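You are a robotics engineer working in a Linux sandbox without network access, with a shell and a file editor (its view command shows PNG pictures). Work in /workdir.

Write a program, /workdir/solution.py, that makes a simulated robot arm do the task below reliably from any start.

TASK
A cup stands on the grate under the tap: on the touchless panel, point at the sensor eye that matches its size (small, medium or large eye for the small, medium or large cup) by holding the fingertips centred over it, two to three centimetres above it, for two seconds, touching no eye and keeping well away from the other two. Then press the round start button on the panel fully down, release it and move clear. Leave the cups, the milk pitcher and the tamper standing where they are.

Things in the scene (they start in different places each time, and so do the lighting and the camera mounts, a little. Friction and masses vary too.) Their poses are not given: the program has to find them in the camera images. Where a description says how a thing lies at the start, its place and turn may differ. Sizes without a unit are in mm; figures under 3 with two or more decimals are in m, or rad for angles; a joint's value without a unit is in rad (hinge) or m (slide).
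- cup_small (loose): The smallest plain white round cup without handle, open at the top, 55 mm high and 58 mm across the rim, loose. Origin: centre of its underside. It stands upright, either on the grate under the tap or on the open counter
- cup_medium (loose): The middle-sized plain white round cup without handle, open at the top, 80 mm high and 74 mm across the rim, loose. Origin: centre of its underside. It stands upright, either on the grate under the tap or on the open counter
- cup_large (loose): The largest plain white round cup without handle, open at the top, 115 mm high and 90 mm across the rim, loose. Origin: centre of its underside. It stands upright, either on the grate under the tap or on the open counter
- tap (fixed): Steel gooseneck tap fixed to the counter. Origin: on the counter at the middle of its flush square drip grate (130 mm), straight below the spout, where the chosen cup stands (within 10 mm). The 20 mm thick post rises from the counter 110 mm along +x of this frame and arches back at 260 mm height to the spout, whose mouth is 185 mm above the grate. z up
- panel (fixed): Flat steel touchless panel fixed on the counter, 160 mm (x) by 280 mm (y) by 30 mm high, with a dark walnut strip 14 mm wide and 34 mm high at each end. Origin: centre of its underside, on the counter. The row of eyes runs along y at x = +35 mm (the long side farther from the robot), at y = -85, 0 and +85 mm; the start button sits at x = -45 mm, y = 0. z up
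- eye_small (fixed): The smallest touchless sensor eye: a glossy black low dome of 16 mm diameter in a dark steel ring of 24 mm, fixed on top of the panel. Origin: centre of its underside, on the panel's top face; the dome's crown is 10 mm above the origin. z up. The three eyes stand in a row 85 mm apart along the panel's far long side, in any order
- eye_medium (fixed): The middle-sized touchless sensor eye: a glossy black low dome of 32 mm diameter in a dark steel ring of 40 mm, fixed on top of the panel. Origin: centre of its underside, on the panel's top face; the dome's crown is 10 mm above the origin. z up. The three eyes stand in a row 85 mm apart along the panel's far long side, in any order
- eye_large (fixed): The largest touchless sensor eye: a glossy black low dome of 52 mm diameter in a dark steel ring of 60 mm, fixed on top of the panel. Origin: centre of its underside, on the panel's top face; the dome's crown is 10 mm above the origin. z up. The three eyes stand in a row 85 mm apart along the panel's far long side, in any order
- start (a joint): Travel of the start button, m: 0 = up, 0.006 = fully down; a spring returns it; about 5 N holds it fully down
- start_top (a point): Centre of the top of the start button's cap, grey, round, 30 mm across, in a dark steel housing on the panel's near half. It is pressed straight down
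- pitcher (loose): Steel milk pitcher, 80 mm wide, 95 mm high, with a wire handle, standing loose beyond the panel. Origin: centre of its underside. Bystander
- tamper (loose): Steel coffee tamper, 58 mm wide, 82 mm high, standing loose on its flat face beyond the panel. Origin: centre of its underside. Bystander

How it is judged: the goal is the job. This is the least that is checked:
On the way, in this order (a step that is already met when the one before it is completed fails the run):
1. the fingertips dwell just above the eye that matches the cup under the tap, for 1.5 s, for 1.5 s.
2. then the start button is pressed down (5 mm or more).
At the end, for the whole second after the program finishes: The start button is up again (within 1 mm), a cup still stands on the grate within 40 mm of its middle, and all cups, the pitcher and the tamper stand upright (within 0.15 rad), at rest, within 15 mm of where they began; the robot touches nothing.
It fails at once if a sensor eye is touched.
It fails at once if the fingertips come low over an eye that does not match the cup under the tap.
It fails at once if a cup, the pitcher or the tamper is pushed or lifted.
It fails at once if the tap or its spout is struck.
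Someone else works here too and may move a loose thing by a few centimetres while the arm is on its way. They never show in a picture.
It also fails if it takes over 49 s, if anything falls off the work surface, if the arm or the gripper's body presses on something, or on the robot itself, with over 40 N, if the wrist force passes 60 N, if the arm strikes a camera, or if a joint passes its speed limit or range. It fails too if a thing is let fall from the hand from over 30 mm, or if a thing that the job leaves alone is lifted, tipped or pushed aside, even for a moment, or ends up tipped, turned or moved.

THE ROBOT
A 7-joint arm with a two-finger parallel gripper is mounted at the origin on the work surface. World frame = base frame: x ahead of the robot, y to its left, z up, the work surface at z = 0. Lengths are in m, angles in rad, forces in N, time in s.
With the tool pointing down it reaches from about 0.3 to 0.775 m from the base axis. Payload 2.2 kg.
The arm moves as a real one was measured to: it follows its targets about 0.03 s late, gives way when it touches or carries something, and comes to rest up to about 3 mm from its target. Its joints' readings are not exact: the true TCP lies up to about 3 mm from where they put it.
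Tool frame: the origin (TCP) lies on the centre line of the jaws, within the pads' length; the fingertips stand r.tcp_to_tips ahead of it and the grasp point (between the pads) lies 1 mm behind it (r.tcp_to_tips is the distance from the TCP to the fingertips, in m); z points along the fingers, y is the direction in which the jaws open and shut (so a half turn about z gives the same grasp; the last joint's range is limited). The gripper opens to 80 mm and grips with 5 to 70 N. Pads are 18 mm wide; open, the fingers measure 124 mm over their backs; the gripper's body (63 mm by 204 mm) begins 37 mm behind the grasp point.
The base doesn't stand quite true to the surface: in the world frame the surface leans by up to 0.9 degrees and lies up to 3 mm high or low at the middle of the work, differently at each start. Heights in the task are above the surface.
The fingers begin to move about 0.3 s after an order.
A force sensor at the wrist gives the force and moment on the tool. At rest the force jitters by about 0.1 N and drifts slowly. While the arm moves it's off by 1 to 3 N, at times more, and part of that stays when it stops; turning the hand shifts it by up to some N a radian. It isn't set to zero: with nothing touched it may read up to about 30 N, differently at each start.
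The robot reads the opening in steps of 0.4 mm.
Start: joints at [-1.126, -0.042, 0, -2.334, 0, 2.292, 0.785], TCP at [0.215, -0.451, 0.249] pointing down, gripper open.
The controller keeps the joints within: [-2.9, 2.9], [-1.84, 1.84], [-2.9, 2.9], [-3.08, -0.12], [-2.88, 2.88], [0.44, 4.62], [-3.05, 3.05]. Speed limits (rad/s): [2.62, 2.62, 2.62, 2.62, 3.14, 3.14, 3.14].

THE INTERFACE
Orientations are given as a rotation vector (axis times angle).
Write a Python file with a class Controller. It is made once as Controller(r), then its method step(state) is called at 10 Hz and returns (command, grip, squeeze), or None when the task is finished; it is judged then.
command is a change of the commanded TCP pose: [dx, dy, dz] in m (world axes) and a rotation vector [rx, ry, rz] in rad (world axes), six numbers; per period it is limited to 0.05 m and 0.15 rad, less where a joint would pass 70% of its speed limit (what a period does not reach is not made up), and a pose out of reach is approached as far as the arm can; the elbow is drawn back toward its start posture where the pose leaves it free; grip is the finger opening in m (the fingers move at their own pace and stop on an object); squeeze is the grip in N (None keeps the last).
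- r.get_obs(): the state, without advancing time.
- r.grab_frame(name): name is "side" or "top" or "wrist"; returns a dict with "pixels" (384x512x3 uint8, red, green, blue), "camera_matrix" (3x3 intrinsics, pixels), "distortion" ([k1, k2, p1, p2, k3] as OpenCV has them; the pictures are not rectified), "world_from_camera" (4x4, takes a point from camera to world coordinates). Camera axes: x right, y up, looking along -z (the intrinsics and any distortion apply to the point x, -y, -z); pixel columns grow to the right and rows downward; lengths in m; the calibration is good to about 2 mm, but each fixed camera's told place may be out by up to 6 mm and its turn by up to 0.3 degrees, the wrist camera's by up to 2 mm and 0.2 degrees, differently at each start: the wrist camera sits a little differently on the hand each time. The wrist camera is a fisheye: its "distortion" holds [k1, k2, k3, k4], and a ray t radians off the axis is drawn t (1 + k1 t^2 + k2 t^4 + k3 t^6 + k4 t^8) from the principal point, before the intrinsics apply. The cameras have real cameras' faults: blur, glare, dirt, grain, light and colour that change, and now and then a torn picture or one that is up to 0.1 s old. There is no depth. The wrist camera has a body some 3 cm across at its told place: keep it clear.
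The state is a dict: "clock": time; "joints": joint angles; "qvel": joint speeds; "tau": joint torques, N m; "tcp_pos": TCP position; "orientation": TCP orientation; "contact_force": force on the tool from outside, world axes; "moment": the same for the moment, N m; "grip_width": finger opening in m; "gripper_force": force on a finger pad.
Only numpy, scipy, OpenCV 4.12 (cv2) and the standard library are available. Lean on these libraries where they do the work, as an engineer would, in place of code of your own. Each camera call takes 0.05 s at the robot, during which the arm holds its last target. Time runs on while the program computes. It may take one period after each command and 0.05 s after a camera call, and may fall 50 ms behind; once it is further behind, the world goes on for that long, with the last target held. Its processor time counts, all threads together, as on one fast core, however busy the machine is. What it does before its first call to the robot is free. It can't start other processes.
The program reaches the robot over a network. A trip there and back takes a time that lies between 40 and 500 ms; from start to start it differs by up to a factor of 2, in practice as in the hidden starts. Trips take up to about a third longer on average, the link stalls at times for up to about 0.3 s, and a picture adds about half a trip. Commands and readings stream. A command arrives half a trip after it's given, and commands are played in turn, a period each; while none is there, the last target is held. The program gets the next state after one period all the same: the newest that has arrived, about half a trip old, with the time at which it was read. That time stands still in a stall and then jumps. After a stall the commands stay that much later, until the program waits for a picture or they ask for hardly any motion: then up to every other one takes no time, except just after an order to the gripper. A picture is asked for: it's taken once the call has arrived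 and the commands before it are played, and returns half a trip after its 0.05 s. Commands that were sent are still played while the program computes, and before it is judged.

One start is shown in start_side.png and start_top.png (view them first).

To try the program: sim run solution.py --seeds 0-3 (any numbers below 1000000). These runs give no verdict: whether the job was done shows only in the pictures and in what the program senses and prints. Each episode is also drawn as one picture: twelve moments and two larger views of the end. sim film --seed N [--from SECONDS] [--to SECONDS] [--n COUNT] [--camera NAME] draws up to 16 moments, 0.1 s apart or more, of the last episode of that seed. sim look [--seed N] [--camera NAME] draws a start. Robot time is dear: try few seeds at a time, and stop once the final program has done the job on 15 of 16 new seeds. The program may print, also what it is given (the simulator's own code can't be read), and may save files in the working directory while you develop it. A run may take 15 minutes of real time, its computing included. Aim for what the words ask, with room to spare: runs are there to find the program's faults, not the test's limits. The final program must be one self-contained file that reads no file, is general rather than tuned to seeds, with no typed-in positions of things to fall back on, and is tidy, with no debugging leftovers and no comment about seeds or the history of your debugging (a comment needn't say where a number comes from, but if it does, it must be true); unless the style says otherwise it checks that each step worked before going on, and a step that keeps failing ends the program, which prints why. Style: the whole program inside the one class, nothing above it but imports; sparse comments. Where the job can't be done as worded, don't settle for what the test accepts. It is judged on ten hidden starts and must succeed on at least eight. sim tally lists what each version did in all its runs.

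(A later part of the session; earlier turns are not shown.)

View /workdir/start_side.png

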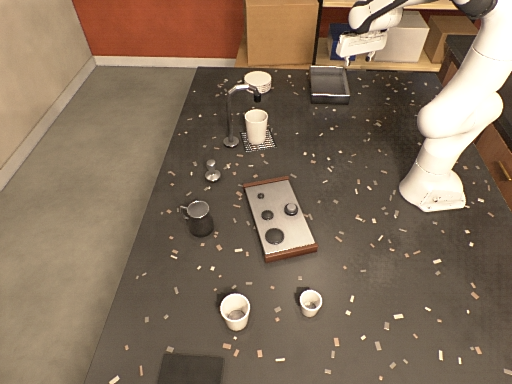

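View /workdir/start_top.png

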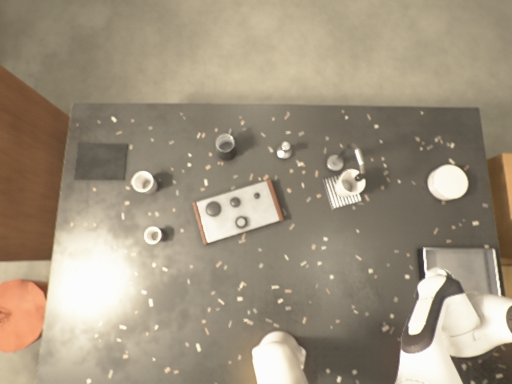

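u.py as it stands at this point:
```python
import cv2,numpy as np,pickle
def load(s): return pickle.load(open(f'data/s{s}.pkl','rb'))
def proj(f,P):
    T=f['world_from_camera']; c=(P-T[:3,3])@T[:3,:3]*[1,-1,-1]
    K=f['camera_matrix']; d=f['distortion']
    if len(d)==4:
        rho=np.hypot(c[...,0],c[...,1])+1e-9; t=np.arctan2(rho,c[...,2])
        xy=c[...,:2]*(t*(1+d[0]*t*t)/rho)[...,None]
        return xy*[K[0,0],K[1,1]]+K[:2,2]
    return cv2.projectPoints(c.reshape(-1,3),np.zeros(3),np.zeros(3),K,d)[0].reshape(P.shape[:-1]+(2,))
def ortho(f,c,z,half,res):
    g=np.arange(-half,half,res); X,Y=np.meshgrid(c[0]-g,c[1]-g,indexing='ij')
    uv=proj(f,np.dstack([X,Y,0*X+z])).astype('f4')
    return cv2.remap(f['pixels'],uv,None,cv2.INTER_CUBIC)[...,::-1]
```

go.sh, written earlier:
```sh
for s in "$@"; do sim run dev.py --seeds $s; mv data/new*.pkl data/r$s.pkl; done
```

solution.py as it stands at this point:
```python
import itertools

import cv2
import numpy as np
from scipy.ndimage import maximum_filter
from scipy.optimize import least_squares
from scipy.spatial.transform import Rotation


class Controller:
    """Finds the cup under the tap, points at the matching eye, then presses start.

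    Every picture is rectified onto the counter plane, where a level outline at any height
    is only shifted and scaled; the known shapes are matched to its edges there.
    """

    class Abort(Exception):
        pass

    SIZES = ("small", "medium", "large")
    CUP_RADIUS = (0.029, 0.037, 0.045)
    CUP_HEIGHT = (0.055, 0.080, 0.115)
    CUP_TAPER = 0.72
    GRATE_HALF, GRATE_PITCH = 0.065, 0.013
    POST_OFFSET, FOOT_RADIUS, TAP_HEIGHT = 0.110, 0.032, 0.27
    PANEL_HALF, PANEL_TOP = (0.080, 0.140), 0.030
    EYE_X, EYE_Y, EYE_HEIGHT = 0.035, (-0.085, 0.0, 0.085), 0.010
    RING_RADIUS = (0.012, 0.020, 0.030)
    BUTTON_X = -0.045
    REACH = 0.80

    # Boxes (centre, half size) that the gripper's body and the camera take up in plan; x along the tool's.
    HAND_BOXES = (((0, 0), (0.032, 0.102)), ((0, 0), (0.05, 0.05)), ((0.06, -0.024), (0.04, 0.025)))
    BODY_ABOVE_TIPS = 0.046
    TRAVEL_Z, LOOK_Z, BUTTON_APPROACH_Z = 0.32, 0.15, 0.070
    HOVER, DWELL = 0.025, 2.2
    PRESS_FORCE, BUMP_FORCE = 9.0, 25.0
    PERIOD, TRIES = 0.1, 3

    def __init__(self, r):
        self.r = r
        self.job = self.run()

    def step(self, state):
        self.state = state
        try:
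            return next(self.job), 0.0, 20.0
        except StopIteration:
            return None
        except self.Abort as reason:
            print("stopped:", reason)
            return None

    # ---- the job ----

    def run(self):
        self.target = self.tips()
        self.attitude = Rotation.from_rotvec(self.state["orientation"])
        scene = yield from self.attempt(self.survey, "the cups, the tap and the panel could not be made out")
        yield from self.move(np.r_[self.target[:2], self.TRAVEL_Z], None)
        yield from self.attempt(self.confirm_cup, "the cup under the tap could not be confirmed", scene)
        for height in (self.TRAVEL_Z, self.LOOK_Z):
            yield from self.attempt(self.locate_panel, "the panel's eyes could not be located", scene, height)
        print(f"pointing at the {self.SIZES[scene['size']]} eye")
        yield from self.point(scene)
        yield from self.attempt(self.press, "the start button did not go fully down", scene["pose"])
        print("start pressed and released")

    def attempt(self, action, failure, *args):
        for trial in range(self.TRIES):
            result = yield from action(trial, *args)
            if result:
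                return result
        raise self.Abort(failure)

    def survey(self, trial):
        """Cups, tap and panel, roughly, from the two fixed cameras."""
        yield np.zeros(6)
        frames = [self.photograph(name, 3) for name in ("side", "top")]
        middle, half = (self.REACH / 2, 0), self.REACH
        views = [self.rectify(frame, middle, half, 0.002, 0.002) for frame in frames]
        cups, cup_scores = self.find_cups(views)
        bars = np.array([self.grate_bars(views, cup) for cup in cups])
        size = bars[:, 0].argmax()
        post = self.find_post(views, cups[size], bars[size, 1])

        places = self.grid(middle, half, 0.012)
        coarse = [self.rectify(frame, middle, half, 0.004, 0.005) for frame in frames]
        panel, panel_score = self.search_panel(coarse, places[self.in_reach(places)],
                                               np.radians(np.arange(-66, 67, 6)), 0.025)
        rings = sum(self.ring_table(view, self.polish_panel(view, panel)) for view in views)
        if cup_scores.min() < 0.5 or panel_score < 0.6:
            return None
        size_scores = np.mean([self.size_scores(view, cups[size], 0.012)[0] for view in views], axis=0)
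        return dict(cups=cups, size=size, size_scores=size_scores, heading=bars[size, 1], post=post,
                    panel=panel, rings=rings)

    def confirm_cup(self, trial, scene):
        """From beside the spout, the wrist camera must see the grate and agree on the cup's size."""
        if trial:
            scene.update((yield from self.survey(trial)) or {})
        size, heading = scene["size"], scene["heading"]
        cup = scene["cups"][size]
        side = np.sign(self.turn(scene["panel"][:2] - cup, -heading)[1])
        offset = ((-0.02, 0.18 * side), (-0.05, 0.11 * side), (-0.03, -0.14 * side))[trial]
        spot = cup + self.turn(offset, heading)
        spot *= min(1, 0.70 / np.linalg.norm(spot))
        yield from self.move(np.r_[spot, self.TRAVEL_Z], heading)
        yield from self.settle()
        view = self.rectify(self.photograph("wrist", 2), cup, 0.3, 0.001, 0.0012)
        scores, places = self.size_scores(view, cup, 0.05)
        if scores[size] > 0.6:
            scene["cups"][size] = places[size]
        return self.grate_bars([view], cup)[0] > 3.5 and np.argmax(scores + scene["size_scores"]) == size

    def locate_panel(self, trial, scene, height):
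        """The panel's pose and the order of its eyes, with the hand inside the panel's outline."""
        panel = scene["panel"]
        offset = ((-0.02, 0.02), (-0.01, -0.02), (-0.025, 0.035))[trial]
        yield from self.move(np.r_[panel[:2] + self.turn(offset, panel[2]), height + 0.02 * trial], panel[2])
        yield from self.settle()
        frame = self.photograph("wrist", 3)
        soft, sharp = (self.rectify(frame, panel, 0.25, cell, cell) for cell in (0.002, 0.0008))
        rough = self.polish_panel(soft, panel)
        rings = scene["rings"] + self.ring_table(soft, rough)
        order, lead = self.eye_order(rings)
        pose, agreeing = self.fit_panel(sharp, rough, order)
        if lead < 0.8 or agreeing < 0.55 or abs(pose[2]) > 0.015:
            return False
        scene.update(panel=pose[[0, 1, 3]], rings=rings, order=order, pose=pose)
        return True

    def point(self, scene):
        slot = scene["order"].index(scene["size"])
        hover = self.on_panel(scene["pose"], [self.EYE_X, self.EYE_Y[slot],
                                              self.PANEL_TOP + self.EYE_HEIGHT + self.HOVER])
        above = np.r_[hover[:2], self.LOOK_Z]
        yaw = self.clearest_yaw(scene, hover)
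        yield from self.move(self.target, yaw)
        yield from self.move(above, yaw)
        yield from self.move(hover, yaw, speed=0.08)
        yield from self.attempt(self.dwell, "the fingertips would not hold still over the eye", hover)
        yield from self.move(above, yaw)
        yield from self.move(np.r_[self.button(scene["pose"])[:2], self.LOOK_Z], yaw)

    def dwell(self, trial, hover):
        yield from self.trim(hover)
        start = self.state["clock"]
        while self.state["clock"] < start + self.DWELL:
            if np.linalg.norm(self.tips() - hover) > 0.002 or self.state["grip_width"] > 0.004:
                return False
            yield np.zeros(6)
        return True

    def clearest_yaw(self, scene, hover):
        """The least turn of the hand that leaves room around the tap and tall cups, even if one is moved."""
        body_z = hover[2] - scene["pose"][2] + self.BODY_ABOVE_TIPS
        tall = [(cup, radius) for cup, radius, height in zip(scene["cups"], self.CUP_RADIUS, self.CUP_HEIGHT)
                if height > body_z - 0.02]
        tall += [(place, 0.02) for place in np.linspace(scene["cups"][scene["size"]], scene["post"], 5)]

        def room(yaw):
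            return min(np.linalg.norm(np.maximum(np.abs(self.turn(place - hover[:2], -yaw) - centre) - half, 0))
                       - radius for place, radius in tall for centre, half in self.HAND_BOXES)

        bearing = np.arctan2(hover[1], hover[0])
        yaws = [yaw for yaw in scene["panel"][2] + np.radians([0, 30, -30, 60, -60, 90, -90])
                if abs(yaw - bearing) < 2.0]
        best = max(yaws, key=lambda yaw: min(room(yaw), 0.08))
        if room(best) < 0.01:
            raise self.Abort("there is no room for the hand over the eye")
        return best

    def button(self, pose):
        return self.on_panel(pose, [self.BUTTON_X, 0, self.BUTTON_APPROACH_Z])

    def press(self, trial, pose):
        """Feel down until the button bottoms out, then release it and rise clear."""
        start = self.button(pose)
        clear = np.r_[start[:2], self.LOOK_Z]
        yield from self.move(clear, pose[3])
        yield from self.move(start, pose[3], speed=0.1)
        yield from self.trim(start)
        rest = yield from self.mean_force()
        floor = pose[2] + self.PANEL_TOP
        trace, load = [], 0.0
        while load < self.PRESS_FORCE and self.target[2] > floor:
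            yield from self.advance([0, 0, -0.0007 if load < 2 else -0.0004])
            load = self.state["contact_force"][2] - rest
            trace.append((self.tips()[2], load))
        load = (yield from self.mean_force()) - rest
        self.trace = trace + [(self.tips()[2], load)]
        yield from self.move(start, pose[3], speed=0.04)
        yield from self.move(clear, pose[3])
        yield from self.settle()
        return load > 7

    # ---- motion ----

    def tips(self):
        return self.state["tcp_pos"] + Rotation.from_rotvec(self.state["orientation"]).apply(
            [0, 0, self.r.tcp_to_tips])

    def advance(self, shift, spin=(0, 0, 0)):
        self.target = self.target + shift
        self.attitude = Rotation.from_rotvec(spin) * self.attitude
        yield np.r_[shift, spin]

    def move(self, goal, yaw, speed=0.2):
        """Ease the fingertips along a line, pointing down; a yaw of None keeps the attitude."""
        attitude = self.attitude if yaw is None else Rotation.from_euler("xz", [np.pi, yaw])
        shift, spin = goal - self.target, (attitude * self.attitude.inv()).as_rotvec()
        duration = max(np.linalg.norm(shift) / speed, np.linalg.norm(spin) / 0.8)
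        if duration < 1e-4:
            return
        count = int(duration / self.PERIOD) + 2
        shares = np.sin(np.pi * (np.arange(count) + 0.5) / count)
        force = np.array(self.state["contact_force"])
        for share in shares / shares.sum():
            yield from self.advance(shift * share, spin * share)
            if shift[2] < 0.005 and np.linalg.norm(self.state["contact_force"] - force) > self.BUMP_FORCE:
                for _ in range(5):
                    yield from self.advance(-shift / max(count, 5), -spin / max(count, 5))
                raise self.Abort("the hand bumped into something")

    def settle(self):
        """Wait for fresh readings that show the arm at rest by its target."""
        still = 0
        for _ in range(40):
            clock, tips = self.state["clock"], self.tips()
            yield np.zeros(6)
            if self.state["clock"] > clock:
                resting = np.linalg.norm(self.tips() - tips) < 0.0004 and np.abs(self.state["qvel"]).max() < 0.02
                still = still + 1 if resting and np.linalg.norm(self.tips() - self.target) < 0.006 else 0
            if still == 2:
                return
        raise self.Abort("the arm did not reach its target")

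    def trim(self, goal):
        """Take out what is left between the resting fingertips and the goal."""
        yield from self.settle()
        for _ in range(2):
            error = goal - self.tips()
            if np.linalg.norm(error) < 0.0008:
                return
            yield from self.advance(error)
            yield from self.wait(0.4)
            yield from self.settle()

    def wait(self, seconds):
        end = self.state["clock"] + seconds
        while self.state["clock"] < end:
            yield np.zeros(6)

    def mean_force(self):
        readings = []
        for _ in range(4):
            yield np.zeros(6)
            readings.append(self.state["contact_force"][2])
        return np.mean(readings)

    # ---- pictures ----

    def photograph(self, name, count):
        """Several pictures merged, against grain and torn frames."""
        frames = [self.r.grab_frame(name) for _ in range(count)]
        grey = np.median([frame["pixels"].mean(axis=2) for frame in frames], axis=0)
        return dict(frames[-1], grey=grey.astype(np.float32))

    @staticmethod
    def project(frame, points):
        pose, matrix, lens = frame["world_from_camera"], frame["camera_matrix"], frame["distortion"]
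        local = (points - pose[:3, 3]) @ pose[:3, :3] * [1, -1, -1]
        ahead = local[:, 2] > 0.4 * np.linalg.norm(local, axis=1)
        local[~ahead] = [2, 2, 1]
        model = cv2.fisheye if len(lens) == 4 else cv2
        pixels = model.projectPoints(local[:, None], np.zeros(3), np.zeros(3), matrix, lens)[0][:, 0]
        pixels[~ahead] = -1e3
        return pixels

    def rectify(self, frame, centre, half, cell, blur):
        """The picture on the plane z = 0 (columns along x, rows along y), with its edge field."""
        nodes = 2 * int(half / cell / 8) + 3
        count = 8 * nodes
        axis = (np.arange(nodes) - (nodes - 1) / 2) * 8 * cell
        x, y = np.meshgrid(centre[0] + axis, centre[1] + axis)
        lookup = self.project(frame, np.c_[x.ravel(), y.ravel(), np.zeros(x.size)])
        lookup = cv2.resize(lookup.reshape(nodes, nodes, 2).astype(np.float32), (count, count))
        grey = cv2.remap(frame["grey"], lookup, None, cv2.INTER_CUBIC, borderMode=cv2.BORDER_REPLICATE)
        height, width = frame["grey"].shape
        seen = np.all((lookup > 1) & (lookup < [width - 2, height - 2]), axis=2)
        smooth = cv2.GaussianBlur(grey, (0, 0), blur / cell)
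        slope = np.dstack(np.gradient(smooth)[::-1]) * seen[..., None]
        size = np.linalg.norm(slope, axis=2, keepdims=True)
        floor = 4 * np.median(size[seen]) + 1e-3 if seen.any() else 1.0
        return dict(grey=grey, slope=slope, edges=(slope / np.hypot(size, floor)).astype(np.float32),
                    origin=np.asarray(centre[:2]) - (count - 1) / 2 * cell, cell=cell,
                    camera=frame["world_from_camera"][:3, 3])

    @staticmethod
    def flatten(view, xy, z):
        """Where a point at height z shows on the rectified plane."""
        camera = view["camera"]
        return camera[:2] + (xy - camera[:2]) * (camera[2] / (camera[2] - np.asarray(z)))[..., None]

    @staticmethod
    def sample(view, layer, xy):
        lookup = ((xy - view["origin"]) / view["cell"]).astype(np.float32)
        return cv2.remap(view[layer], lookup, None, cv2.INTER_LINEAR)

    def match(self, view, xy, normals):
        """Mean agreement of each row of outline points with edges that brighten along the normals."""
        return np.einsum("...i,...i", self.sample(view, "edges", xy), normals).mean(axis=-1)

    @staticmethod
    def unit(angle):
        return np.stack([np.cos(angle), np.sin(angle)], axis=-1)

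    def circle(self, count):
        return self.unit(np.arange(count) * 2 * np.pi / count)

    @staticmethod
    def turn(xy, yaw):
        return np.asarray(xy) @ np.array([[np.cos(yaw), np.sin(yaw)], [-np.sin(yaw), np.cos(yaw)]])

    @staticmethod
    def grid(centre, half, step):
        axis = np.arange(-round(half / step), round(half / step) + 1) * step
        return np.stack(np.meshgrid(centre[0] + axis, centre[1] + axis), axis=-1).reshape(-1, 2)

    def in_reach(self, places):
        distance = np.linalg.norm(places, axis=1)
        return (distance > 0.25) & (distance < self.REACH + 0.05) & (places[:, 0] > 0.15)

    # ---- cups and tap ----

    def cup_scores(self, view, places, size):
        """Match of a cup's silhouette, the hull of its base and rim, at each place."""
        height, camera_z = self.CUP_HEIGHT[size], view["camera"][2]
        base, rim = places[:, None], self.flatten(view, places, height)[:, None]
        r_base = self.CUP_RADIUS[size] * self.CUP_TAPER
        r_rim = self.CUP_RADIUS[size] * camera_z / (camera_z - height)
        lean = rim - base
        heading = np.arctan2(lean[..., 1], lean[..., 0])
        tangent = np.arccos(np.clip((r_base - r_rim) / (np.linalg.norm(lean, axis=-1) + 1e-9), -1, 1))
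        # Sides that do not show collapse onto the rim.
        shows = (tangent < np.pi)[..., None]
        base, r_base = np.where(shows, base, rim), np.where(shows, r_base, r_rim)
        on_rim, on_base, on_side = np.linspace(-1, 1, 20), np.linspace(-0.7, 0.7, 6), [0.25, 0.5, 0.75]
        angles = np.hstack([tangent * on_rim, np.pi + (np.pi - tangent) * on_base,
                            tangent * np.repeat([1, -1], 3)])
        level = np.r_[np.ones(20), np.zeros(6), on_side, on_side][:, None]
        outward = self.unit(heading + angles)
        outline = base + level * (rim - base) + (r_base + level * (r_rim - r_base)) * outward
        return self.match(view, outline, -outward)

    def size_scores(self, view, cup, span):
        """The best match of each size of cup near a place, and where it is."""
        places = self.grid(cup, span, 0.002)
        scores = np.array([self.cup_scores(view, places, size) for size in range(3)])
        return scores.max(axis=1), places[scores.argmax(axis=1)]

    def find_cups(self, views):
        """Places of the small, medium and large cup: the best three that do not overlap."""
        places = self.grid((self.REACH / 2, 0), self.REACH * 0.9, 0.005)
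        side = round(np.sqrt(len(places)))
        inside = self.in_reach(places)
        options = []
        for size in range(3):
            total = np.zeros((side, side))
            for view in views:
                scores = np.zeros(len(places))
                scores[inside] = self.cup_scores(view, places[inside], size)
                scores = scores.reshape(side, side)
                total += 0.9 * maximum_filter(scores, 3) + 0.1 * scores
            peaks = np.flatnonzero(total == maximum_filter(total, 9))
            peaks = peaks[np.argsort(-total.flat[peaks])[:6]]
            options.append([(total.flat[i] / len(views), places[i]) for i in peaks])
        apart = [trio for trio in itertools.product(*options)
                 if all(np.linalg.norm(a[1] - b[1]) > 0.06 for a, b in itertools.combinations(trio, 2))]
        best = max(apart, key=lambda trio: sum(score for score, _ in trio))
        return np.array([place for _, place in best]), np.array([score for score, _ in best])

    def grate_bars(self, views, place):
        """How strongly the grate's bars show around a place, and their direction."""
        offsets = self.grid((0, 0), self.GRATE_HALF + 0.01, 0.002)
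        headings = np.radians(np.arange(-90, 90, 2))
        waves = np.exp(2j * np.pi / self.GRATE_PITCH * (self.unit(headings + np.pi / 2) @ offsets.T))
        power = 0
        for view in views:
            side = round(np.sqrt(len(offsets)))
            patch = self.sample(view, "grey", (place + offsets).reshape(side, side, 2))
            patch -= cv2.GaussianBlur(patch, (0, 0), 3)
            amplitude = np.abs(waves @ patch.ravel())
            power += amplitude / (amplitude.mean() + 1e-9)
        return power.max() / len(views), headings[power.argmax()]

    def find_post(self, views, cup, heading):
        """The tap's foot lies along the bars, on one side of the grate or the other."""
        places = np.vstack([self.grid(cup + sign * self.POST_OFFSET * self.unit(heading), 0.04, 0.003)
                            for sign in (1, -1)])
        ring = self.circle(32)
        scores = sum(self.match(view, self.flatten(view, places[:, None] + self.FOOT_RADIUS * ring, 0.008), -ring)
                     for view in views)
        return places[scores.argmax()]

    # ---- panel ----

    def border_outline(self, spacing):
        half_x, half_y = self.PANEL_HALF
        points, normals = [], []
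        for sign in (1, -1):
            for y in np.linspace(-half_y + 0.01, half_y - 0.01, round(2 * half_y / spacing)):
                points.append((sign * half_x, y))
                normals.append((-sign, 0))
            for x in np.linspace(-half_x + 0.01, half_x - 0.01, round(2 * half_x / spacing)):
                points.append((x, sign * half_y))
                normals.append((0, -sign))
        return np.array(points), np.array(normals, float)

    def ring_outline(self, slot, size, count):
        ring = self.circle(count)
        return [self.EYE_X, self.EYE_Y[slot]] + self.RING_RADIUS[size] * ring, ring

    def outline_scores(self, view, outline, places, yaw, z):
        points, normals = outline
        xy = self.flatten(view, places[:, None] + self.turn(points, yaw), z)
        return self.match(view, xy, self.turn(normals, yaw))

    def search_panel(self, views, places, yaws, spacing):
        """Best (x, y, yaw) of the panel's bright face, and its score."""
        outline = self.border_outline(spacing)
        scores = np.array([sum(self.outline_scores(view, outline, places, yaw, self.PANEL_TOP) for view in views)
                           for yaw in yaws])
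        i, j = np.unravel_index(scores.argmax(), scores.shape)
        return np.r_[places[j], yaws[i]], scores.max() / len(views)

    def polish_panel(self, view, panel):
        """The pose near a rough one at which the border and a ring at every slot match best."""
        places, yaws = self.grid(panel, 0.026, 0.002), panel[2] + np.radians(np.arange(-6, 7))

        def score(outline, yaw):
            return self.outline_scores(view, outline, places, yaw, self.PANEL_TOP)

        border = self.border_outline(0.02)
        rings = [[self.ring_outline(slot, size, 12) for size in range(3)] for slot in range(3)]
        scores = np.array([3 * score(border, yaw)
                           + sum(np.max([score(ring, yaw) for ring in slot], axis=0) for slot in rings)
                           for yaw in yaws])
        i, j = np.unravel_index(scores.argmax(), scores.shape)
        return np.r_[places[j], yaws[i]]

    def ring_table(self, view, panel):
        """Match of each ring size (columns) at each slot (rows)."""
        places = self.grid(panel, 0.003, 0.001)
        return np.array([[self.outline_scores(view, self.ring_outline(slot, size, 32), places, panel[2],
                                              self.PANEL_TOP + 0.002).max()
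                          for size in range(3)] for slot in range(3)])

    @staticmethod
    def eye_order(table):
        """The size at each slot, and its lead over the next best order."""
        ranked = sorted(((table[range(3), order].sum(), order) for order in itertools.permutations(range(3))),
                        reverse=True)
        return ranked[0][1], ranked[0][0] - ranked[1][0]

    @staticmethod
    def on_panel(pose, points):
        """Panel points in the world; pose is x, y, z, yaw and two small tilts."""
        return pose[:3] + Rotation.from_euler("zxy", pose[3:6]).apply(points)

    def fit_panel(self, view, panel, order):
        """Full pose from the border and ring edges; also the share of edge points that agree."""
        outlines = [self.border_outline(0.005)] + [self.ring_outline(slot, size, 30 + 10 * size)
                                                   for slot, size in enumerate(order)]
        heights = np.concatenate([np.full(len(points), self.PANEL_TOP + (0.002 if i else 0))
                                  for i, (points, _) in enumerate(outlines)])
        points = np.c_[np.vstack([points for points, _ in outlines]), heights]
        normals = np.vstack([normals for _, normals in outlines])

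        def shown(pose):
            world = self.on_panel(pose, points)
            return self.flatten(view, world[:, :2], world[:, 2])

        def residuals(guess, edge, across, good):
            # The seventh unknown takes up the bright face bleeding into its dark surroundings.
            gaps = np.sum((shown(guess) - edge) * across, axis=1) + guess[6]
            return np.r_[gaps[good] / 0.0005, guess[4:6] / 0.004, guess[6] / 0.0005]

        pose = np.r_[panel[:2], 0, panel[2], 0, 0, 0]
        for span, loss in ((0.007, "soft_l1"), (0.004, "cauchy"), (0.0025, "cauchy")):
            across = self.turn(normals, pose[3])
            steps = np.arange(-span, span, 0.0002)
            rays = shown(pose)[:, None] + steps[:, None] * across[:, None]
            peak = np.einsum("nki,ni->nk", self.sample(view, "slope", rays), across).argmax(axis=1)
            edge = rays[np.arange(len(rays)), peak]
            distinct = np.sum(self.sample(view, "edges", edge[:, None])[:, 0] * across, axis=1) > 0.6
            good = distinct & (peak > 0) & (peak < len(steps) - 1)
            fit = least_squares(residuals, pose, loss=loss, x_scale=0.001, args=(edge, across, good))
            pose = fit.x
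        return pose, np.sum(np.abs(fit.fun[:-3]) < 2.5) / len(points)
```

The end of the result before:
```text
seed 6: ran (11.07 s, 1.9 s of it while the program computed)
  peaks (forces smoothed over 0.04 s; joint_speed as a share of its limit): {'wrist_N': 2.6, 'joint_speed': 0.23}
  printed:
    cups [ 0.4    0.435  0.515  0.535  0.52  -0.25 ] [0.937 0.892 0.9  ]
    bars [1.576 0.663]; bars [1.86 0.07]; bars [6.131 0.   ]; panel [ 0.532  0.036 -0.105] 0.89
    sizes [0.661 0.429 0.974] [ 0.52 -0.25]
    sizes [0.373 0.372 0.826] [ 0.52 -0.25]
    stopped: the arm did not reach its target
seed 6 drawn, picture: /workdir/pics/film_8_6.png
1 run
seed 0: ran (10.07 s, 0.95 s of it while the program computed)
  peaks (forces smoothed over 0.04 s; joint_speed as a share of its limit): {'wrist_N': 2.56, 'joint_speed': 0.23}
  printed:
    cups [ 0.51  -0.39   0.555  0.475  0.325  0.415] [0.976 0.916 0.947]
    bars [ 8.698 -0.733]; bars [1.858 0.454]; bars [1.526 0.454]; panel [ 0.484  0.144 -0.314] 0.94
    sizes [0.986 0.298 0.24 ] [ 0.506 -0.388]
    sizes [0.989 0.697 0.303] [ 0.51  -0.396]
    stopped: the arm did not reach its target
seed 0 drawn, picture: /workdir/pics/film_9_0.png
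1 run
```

```bash
cd /workdir; python3 -c "
import pickle,numpy as np
np.set_printoptions(precision=4,suppress=True,linewidth=200)
d=pickle.load(open('data/r6.pkl','rb'))
for s in d['states'][::3]: print(round(s['clock'],2),s['tcp_pos'],s['target'],s['orientation'],abs(s['qvel']).max().round(3))
"
```

```text
0.0 [ 0.2148 -0.4507  0.2485] None [-2.6558  1.6763  0.0025] 0.001
2.92 [ 0.2156 -0.4524  0.2566] [ 0.2148 -0.4507  0.268 ] [ 2.6552 -1.6759  0.0045] 0.367
3.21 [ 0.2149 -0.4508  0.3256] [ 0.2148 -0.4507  0.32  ] [ 2.6543 -1.6753  0.007 ] 0.405
3.51 [ 0.2198 -0.4458  0.3267] [ 0.2248 -0.4373  0.32  ] [-2.6726  1.6487  0.0063] 0.09
3.82 [ 0.2452 -0.4123  0.3281] [ 0.2535 -0.3991  0.32  ] [ 2.7532 -1.5129 -0.0076] 0.214
4.11 [ 0.2846 -0.3601  0.3281] [ 0.2967 -0.3414  0.32  ] [ 2.8618 -1.2944 -0.0076] 0.322
4.4 [ 0.3333 -0.2947  0.328 ] [ 0.3485 -0.2723  0.32  ] [ 2.9723 -1.0121 -0.0056] 0.415
4.72 [ 0.3878 -0.2182  0.328 ] [ 0.4015 -0.2015  0.32  ] [ 3.0639 -0.6758 -0.0008] 0.427
5.02 [ 0.4368 -0.1529  0.3277] [ 0.4483 -0.139   0.32  ] [ 3.1165 -0.3795  0.0012] 0.356
5.31 [ 0.4737 -0.1034  0.3278] [ 0.4824 -0.0935  0.32  ] [-3.1367  0.1556 -0.0045] 0.272
5.61 [ 0.4961 -0.0747  0.3276] [ 0.4989 -0.0715  0.32  ] [-3.1408  0.0246 -0.0069] 0.149
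5.9 [ 0.4999 -0.0707  0.3279] [ 0.5  -0.07  0.32] [-3.1401  0.0019 -0.0058] 0.111
6.22 [ 0.4998 -0.0706  0.328 ] [ 0.5  -0.07  0.32] [-3.1398  0.0002 -0.0056] 0.097
6.51 [ 0.4998 -0.0706  0.328 ] [ 0.5  -0.07  0.32] [-3.1397  0.0002 -0.0056] 0.089
6.82 [ 0.4998 -0.0706  0.328 ] [ 0.5  -0.07  0.32] [-3.1397  0.0002 -0.0054] 0.08
7.11 [ 0.4997 -0.0706  0.328 ] [ 0.5  -0.07  0.32] [-3.1396  0.0002 -0.0053] 0.07
7.41 [ 0.4997 -0.0706  0.328 ] [ 0.5  -0.07  0.32] [-3.1396  0.0002 -0.0052] 0.062
7.71 [ 0.4997 -0.0706  0.328 ] [ 0.5  -0.07  0.32] [-3.1395  0.0002 -0.0052] 0.056
8.02 [ 0.4997 -0.0706  0.328 ] [ 0.5  -0.07  0.32] [-3.1395  0.0002 -0.0051] 0.05
8.32 [ 0.4997 -0.0706  0.328 ] [ 0.5  -0.07  0.32] [-3.1395  0.0002 -0.0051] 0.046
8.61 [ 0.4997 -0.0706  0.328 ] [ 0.5  -0.07  0.32] [-3.1395  0.0002 -0.0051] 0.04
8.92 [ 0.4997 -0.0706  0.328 ] [ 0.5  -0.07  0.32] [-3.1394  0.0002 -0.005 ] 0.037
9.21 [ 0.4997 -0.0706  0.328 ] [ 0.5  -0.07  0.32] [-3.1394  0.0002 -0.005 ] 0.033
9.51 [ 0.4997 -0.0706  0.328 ] [ 0.5  -0.07  0.32] [-3.1394  0.0002 -0.005 ] 0.031
```

```bash
cd /workdir; sed -i 's/ and np.abs(self.state\["qvel"\]).max() < 0.02//' solution.py; python3 mkdev.py touch; bash go.sh 6 0
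```

```text
seed 6: ran (34.38 s, 0.9 s of it while the program computed)
  peaks (forces smoothed over 0.04 s; joint_speed as a share of its limit): {'wrist_N': 10.76, 'joint_speed': 0.39}
  printed:
    cups [ 0.4    0.435  0.515  0.535  0.52  -0.25 ] [0.937 0.892 0.9  ]
    bars [1.576 0.663]; bars [1.86 0.07]; bars [6.131 0.   ]; panel [ 0.532  0.036 -0.105] 0.89
    sizes [0.661 0.429 0.974] [ 0.52 -0.25]
    sizes [0.373 0.372 0.826] [ 0.52 -0.25]
    sizes [0.38  0.356 0.703] [ 0.522 -0.248]
    bars [7.549 0.035]; order (2, 0, 1) 3.77 t=6.9 fit [526.8  38.6  -1.9 -85.7  27.2   6.1   0.8] 0.84
    order (2, 0, 1) 5.05 t=8.7 fit [525.9  39.    0.3 -81.2  -2.1   9.3   1.2] 0.79
    pointing at the large eye
    turn 1.05
    t=15.9 dwell True [-0.087  0.009  0.202]
    press True bottom z-face 17.9 load 10.1
    TOUCH face z - vision: 1.8 mm at 7.0 N
    start pressed and released
seed 6 drawn, picture: /workdir/pics/film_10_6.png
1 run
seed 0: ran (32.3 s, 1.01 s of it while the program computed)
  peaks (forces smoothed over 0.04 s; joint_speed as a share of its limit): {'wrist_N': 13.4, 'joint_speed': 0.37}
  printed:
    cups [ 0.51  -0.39   0.555  0.475  0.325  0.415] [0.976 0.916 0.947]
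    bars [ 8.698 -0.733]; bars [1.858 0.454]; bars [1.526 0.454]; panel [ 0.484  0.144 -0.314] 0.94
    sizes [0.986 0.298 0.24 ] [ 0.506 -0.388]
    sizes [0.989 0.697 0.303] [ 0.51  -0.396]
    sizes [0.487 0.218 0.31 ] [ 0.512 -0.392]
    bars [ 8.234 -0.733]; order (1, 0, 2) 3.38 t=8.3 fit [ 480.3  143.3   -2.3 -335.8   20.9   -1.4   -0.2] 0.93
    order (1, 0, 2) 4.7 t=10.1 fit [ 479.5  142.5   -0.7 -336.6   14.6   -3.3    0.1] 0.88
    pointing at the small eye
    turn 0.0
    t=15.7 dwell True [-0.272 -0.038  0.235]
    press True bottom z-face 19.3 load 12.3
    TOUCH face z - vision: 4.1 mm at 7.6 N
    start pressed and released
seed 0 drawn, picture: /workdir/pics/film_11_0.png
1 run
```

View /workdir/pics/film_10_6.png

```bash
cd /workdir; python3 -c "
import pickle,numpy as np,cv2
np.set_printoptions(precision=1,suppress=True,linewidth=200)
im=[]
for s in (6,0):
  d=pickle.load(open(f'data/r{s}.pkl','rb'))
  print((np.array(d['trace'])*[1000,1]).T)
  im.append(np.hstack([f['grey'] for f in d['frames'][2:5]]))
cv2.imwrite('m1.png',np.vstack(im))
"
```

View /workdir/m1.png

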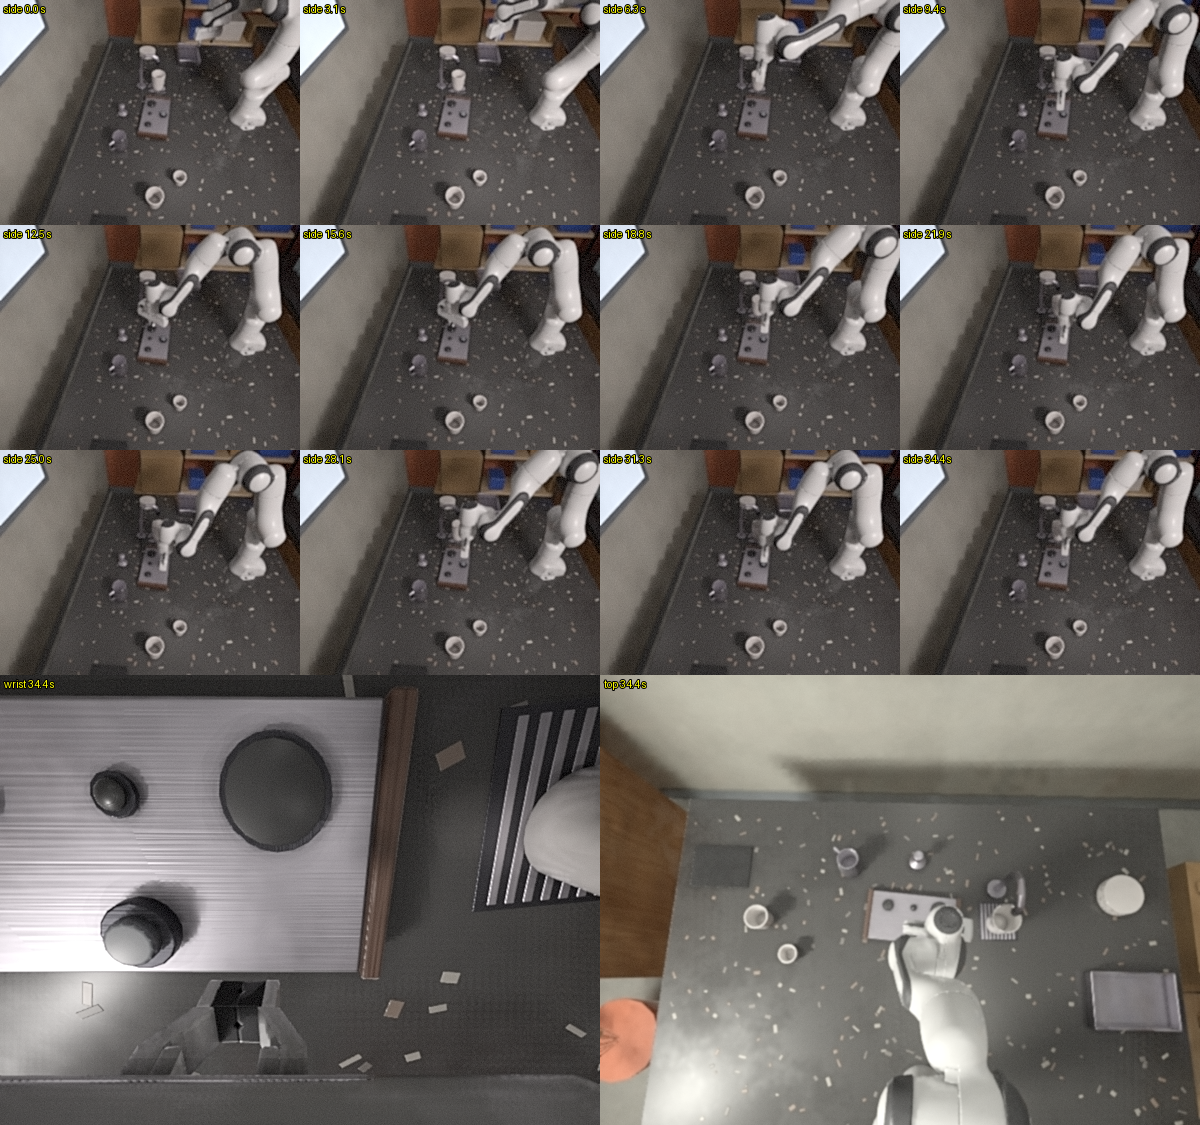

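```text
[[70.6 70.6 70.4 69.9 68.9 68.1 67.5 66.9 66.1 65.4 64.7 64.  63.3 62.6 61.9 61.2 60.5 59.8 59.1 58.4 57.7 57.  56.3 55.6 54.9 54.7 54.3 53.6 52.9 52.4 52.1 51.8 51.5 51.1 50.7 50.5 50.1 49.8 49.5
  49.1 48.8 48.8 48.7 48.7 48.7 48.7]
 [-0.3 -0.1  0.1 -0.3  0.  -0.1 -0.1 -0.2 -0.3  0.2 -0.1 -0.3 -0.4 -0.2 -0.4 -0.3 -0.2 -0.1  0.1 -0.2 -0.4 -0.2 -0.2  0.2  0.   1.4  1.4  1.7  2.   2.7  2.8  3.   3.   3.2  3.5  3.7  3.9  4.   4.4
   4.7  5.6  6.7  7.1  8.2  9.3 10.1]]
[[69.5 69.5 69.4 68.7 68.  67.1 66.5 65.8 65.  64.3 63.7 63.  62.3 61.6 60.9 60.2 59.5 58.8 58.1 57.4 56.7 56.  55.3 54.8 54.5 54.  53.2 52.7 52.5 52.5 51.9 51.7 51.4 51.  50.6 50.4 50.  49.7 49.4
  49.  48.9 48.8 48.8 48.8 48.7 48.7]
 [-0.1  0.   0.3 -0.2 -0.2 -0.  -0.1 -0.2  0.3 -0.1 -0.  -0.  -0.  -0.1  0.  -0.1 -0.2 -0.2  0.2  0.1  0.4 -0.1 -0.   1.2  1.5  2.2  2.6  2.6  2.6  2.6  3.3  3.2  3.5  3.5  3.5  4.   4.2  4.6  4.5
   4.6  6.6  7.   7.8  8.7 10.1 12.3]]
[ WARN:0@0.252] global loadsave.cpp:1063 imwrite_ Unsupported depth image for selected encoder is fallbacked to CV_8U.
```

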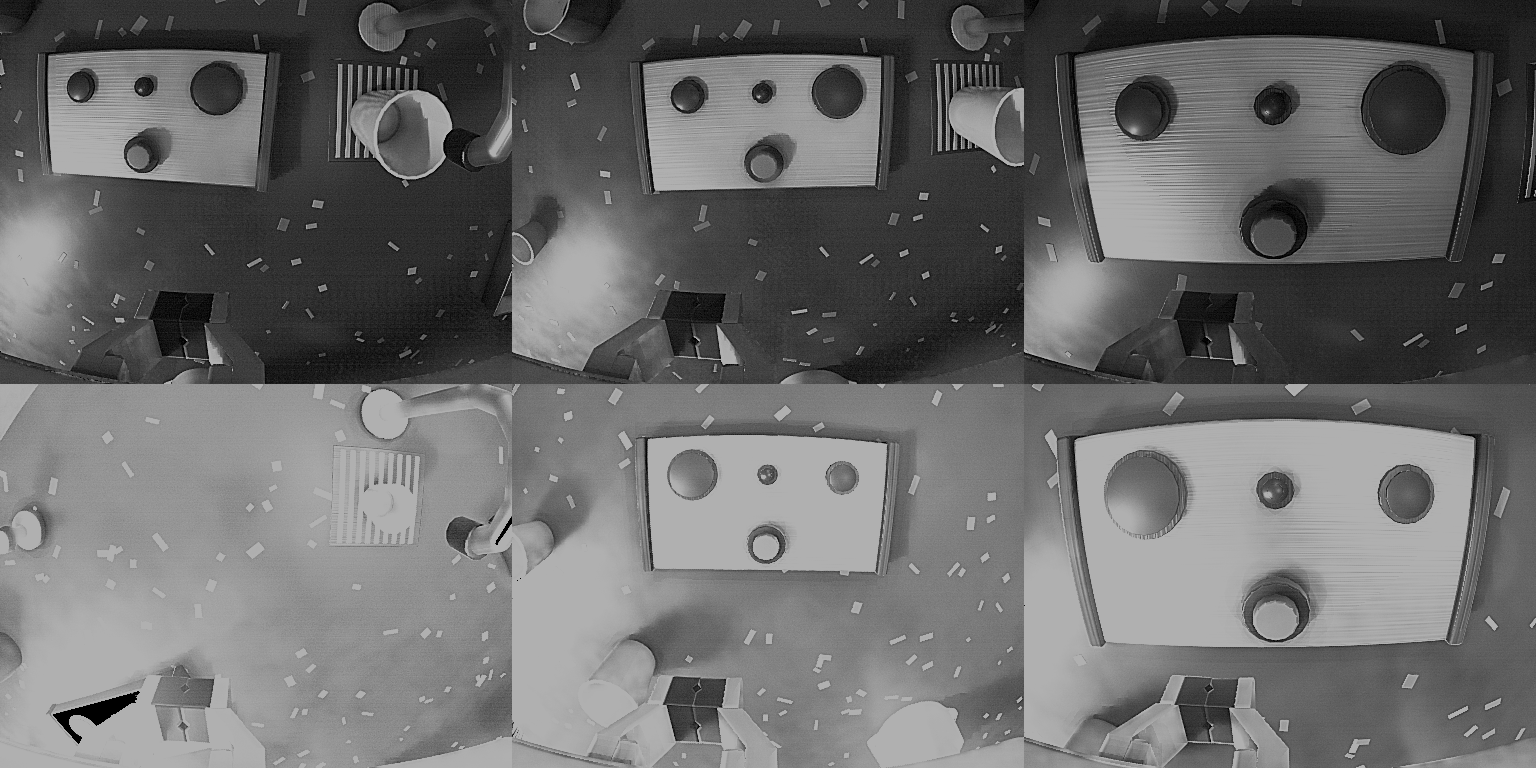

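```bash
cd /workdir; bash go.sh 1 2 4 2>&1 | grep -v -e drawn -e '1 run'; cat > t3.py <<'E'
from u import *
import sys
from solution import Controller
np.set_printoptions(precision=2,suppress=True,linewidth=150)
c=Controller(None)
for s in sys.argv[1:]:
    d=pickle.load(open(f'data/r{s}.pkl','rb')); sc=d['rec']['scene']; o=sc['order']
    zb=d['trace'][-1][0]; pose=sc['pose'].copy(); pose[2]=zb-.0155-.03; pose[4:6]=0
    print(s,'z',pose[2]*1000,d['frames'][-1]['camera_matrix'].ravel()[[0,4,2,5]],d['frames'][-1]['distortion']*1000)
    for f in d['frames'][-2:]:
        v=c.rectify(f,pose,.25,.0005,.0005)
        def off(p,n,z):
            w=c.on_panel(pose,np.c_[p,np.full(len(p),z)]); a=c.turn(n,pose[3]); st=np.arange(-.005,.005,.0001)
            rays=c.flatten(v,w[:,None,:2]+st[:,None]*a[:,None],w[:,2:3])
            return st[np.einsum('nki,ni->nk',c.sample(v,'slope',rays),a).argmax(1)]*1000
        p,n=c.border_outline(.005); e=[np.median(x) for x in np.split(off(p,n,.03),[56,88,144])]
        R=[]
        for k in range(3):
            p,n=c.ring_outline(k,o[k],60); r=off(p,n,.032)
            from scipy.optimize import least_squares
            R.append(least_squares(lambda x:n@x[:2]+x[2]-r,[0,0,0],loss='cauchy',f_scale=.3).x)
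        print('  width err %.2f len err %.2f eye span err %.2f'%(-e[0]-e[2],-e[1]-e[3],R[2][1]-R[0][1]),'ring r err',np.array(R)[:,2],'ring x',np.array(R)[:,0],'edges',np.array(e))
E
python3 t3.py 0 6 1 2 4
```

```text
seed 1: ran (36.38 s, 2.48 s of it while the program computed)
  peaks (forces smoothed over 0.04 s; joint_speed as a share of its limit): {'wrist_N': 12.02, 'joint_speed': 0.34}
  printed:
    cups [ 0.62   0.445  0.525 -0.3    0.41   0.455] [0.887 0.881 0.913]
    bars [2.235 0.384]; bars [ 6.742 -0.279]; bars [1.73  0.977]; panel [0.52  0.192 0.314] 0.94
    sizes [0.465 0.894 0.274] [ 0.525 -0.306]
    sizes [0.386 0.944 0.29 ] [ 0.523 -0.298]
    sizes [0.374 0.97  0.29 ] [ 0.529 -0.3  ]
    bars [ 7.766 -0.279]; order (0, 2, 1) 2.92 t=9.3 fit [516.1 197.6  -6.5 318.7   0.4   5.2   0.2] 0.86
    order (0, 2, 1) 4.12 t=11.3 fit [515.4 196.9  -3.9 317.2   3.6   6.8   0.1] 0.82
    pointing at the medium eye
    turn -1.05
    t=18.5 dwell True [-0.226 -0.411  0.359]
    press True bottom z-face 20.1 load 11.1
    TOUCH face z - vision: 4.1 mm at 7.2 N
    start pressed and released
seed 2: ran (32.42 s, 0.9 s of it while the program computed)
  peaks (forces smoothed over 0.04 s; joint_speed as a share of its limit): {'wrist_N': 12.05, 'joint_speed': 0.38}
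  printed:
    cups [ 0.59  0.45  0.59 -0.29  0.45  0.47] [0.928 0.87  0.923]
    bars [1.945 1.466]; bars [ 6.724 -0.244]; bars [1.902 1.257]; panel [ 0.496  0.096 -0.314] 0.86
    sizes [0.379 0.965 0.324] [ 0.588 -0.282]
    sizes [0.276 0.894 0.254] [ 0.588 -0.294]
    sizes [0.334 0.752 0.294] [ 0.586 -0.286]
    bars [ 8.887 -0.209]; order (2, 0, 1) 3.12 t=8.3 fit [ 492.6  105.2   -7.3 -284.    12.8   -4.1    0.1] 0.93
    order (2, 0, 1) 4.22 t=10.1 fit [ 491.4  105.1   -6.3 -285.4   13.5   -1.9   -0.2] 0.82
    pointing at the medium eye
    turn 0.0
    t=16.2 dwell True [-0.267 -0.004  0.207]
    press True bottom z-face 21.1 load 11.3
    TOUCH face z - vision: 5.1 mm at 7.4 N
    start pressed and released
seed 4: ran (32.14 s, 2.22 s of it while the program computed)
  peaks (forces smoothed over 0.04 s; joint_speed as a share of its limit): {'wrist_N': 10.59, 'joint_speed': 0.44}
  printed:
    cups [ 0.39   0.41   0.615 -0.315  0.48   0.5  ] [0.907 0.852 0.911]
    bars [ 1.664 -1.396]; bars [6.687 0.349]; bars [2.077 1.326]; panel [ 0.556  0.036 -0.314] 0.87
    sizes [0.253 0.838 0.209] [ 0.615 -0.321]
    sizes [0.2   0.892 0.551] [ 0.615 -0.313]
    sizes [0.366 0.914 0.257] [ 0.619 -0.313]
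    bars [6.808 0.349]; order (0, 2, 1) 3.26 t=8.9 fit [ 560.9   33.2   -4.8 -288.8   10.    11.4    0.2] 0.92
    order (0, 2, 1) 4.72 t=10.7 fit [ 560.1   32.6   -2.7 -289.9    2.2    5.6    0.2] 0.89
    pointing at the medium eye
    turn 0.0
    t=16.4 dwell True [-0.215 -0.036  0.065]
    press True bottom z-face 21.4 load 10.0
    TOUCH face z - vision: 5.2 mm at 6.9 N
    start pressed and released
0 z 3.1721767330235573 [335.44 335.2  255.5  191.5 ] [-12.   0.   0.   0.]
  width err -1.55 len err -3.85 eye span err -0.39 ring r err [-0.48 -0.61 -0.52] ring x [1.31 0.99 1.05] edges [-0.7   0.5   2.25  3.35]
  width err -2.80 len err -5.55 eye span err -0.08 ring r err [-0.09 -0.44 -0.02] ring x [0.76 0.49 0.38] edges [0.2  1.9  2.6  3.65]
6 z 3.1641153831741056 [335.44 335.2  255.5  191.5 ] [-12.   0.   0.   0.]
  width err -3.80 len err -5.25 eye span err -0.21 ring r err [-0.23 -0.47 -0.2 ] ring x [1.49 1.72 1.97] edges [0.3  2.45 3.5  2.8 ]
  width err -4.35 len err -6.10 eye span err 0.22 ring r err [ 0.03 -0.29  0.18] ring x [0.76 1.   1.19] edges [1.45 3.3  2.9  2.8 ]
1 z 0.9005627460228136 [335.44 335.2  255.5  191.5 ] [-12.   0.   0.   0.]
  width err -2.85 len err -6.20 eye span err -0.76 ring r err [ 1.5  -0.3   0.08] ring x [-1.32  0.94  1.08] edges [-0.75  2.8   3.6   3.4 ]
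  width err -3.15 len err -6.75 eye span err -1.30 ring r err [ 0.9  -0.13  0.39] ring x [-0.95 -0.12  0.1 ] edges [0.2  3.2  2.95 3.55]
2 z -0.6524408267457593 [335.44 335.2  255.5  191.5 ] [-12.   0.   0.   0.]
  width err -2.70 len err -5.10 eye span err -0.41 ring r err [-0.43 -0.57 -0.22] ring x [1.76 1.55 1.33] edges [-0.8  2.1  3.5  3. ]
  width err -3.55 len err -7.00 eye span err -0.24 ring r err [-0.27 -0.54 -0.02] ring x [0.98 0.66 0.55] edges [0.2  2.8  3.35 4.2 ]
4 z 3.504160767836745 [335.44 335.2  255.5  191.5 ] [-12.   0.   0.   0.]
  width err -3.10 len err -6.85 eye span err -1.36 ring r err [-0.39 -0.63 -0.45] ring x [1.48 1.29 1.22] edges [-0.3   2.55  3.4   4.3 ]
  width err -4.30 len err -8.35 eye span err -1.90 ring r err [-0.27 -0.73 -0.39] ring x [0.99 0.72 0.83] edges [0.3  4.2  4.   4.15]
```

```bash
cd /workdir; python3 - <<'E'
s=open('solution.py').read()
s=s.replace("PANEL_HALF, PANEL_TOP = (0.080, 0.140), 0.030","PANEL_HALF, PANEL_TOP, PANEL_BEVEL = (0.080, 0.140), 0.030, 0.003")
a=s.index("    def border_outline"); b=s.index("    def ring_outline")
s=s[:a]+'''    def border_outline(self, spacing):
        """The edge of the bright face: inside the bevel, except at the far side, whose bevel shows bright."""
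        half_x, half_y = np.subtract(self.PANEL_HALF, self.PANEL_BEVEL)
        points, normals = [], []
        for sign, side_x in ((1, self.PANEL_HALF[0] - 0.001), (-1, -half_x)):
            for y in np.linspace(-half_y + 0.01, half_y - 0.01, round(2 * half_y / spacing)):
                points.append((side_x, y))
                normals.append((-sign, 0))
            for x in np.linspace(-half_x + 0.01, half_x - 0.01, round(2 * half_x / spacing)):
                points.append((x, sign * half_y))
                normals.append((0, -sign))
        return np.array(points), np.array(normals, float)

'''+s[b:]
s=s.replace("self.ring_outline(slot, size, 30 + 10 * size)","self.ring_outline(slot, size, 60 + 20 * size)")
open('solution.py','w').write(s)
E
cat > t4.py <<'E'
from u import *
import sys
from solution import Controller
np.set_printoptions(precision=1,suppress=True,linewidth=150)
c=Controller.__new__(Controller)
for s in sys.argv[1:]:
    d=pickle.load(open(f'data/r{s}.pkl','rb')); sc=d['rec']['scene']; o=sc['order']
    zb=d['trace'][-1][0]
    for f in d['frames'][-2:]:
        soft,sharp=(c.rectify(f,sc['panel'],.25,k,k) for k in (.002,.0008))
        p,a=c.fit_panel(sharp,c.polish_panel(soft,sc['panel']),o)
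        print(s,p*1000,'%.2f'%a,'touch-vision %.1f'%(1000*(zb-.016-c.on_panel(p,[-.045,0,.03])[2])))
E
python3 t4.py 0 6 1 2 4
```

```text
0 [ 480.1  143.     4.2 -336.2   29.2   11.8   -0.7] 0.99 touch-vision -2.4
0 [ 479.5  142.2    3.3 -336.6   19.2    4.4   -0.2] 0.99 touch-vision -1.1
6 [526.7  38.8   3.6 -84.   15.   23.2  -0.2] 0.94 touch-vision -2.0
6 [526.2  38.3   3.6 -84.9   7.5  16.7   0.2] 0.92 touch-vision -1.7
1 [516.1 197.4   0.5 318.   -2.2  13.8  -0.3] 0.95 touch-vision -0.7
1 [515.6 196.9   0.4 318.3   2.    9.3  -0.1] 0.85 touch-vision -0.4
2 [ 492.4  104.9   -0.6 -284.    18.6   12.4   -0.4] 1.00 touch-vision -1.4
2 [ 491.8  104.9   -1.2 -284.8   13.3    2.2   -0.1] 0.98 touch-vision -0.2
4 [ 560.5   33.1    1.8 -288.8   16.9   29.9   -0.4] 1.00 touch-vision -0.3
4 [ 560.3   32.4    1.3 -289.6    4.7   12.8   -0.2] 1.00 touch-vision 1.1
```

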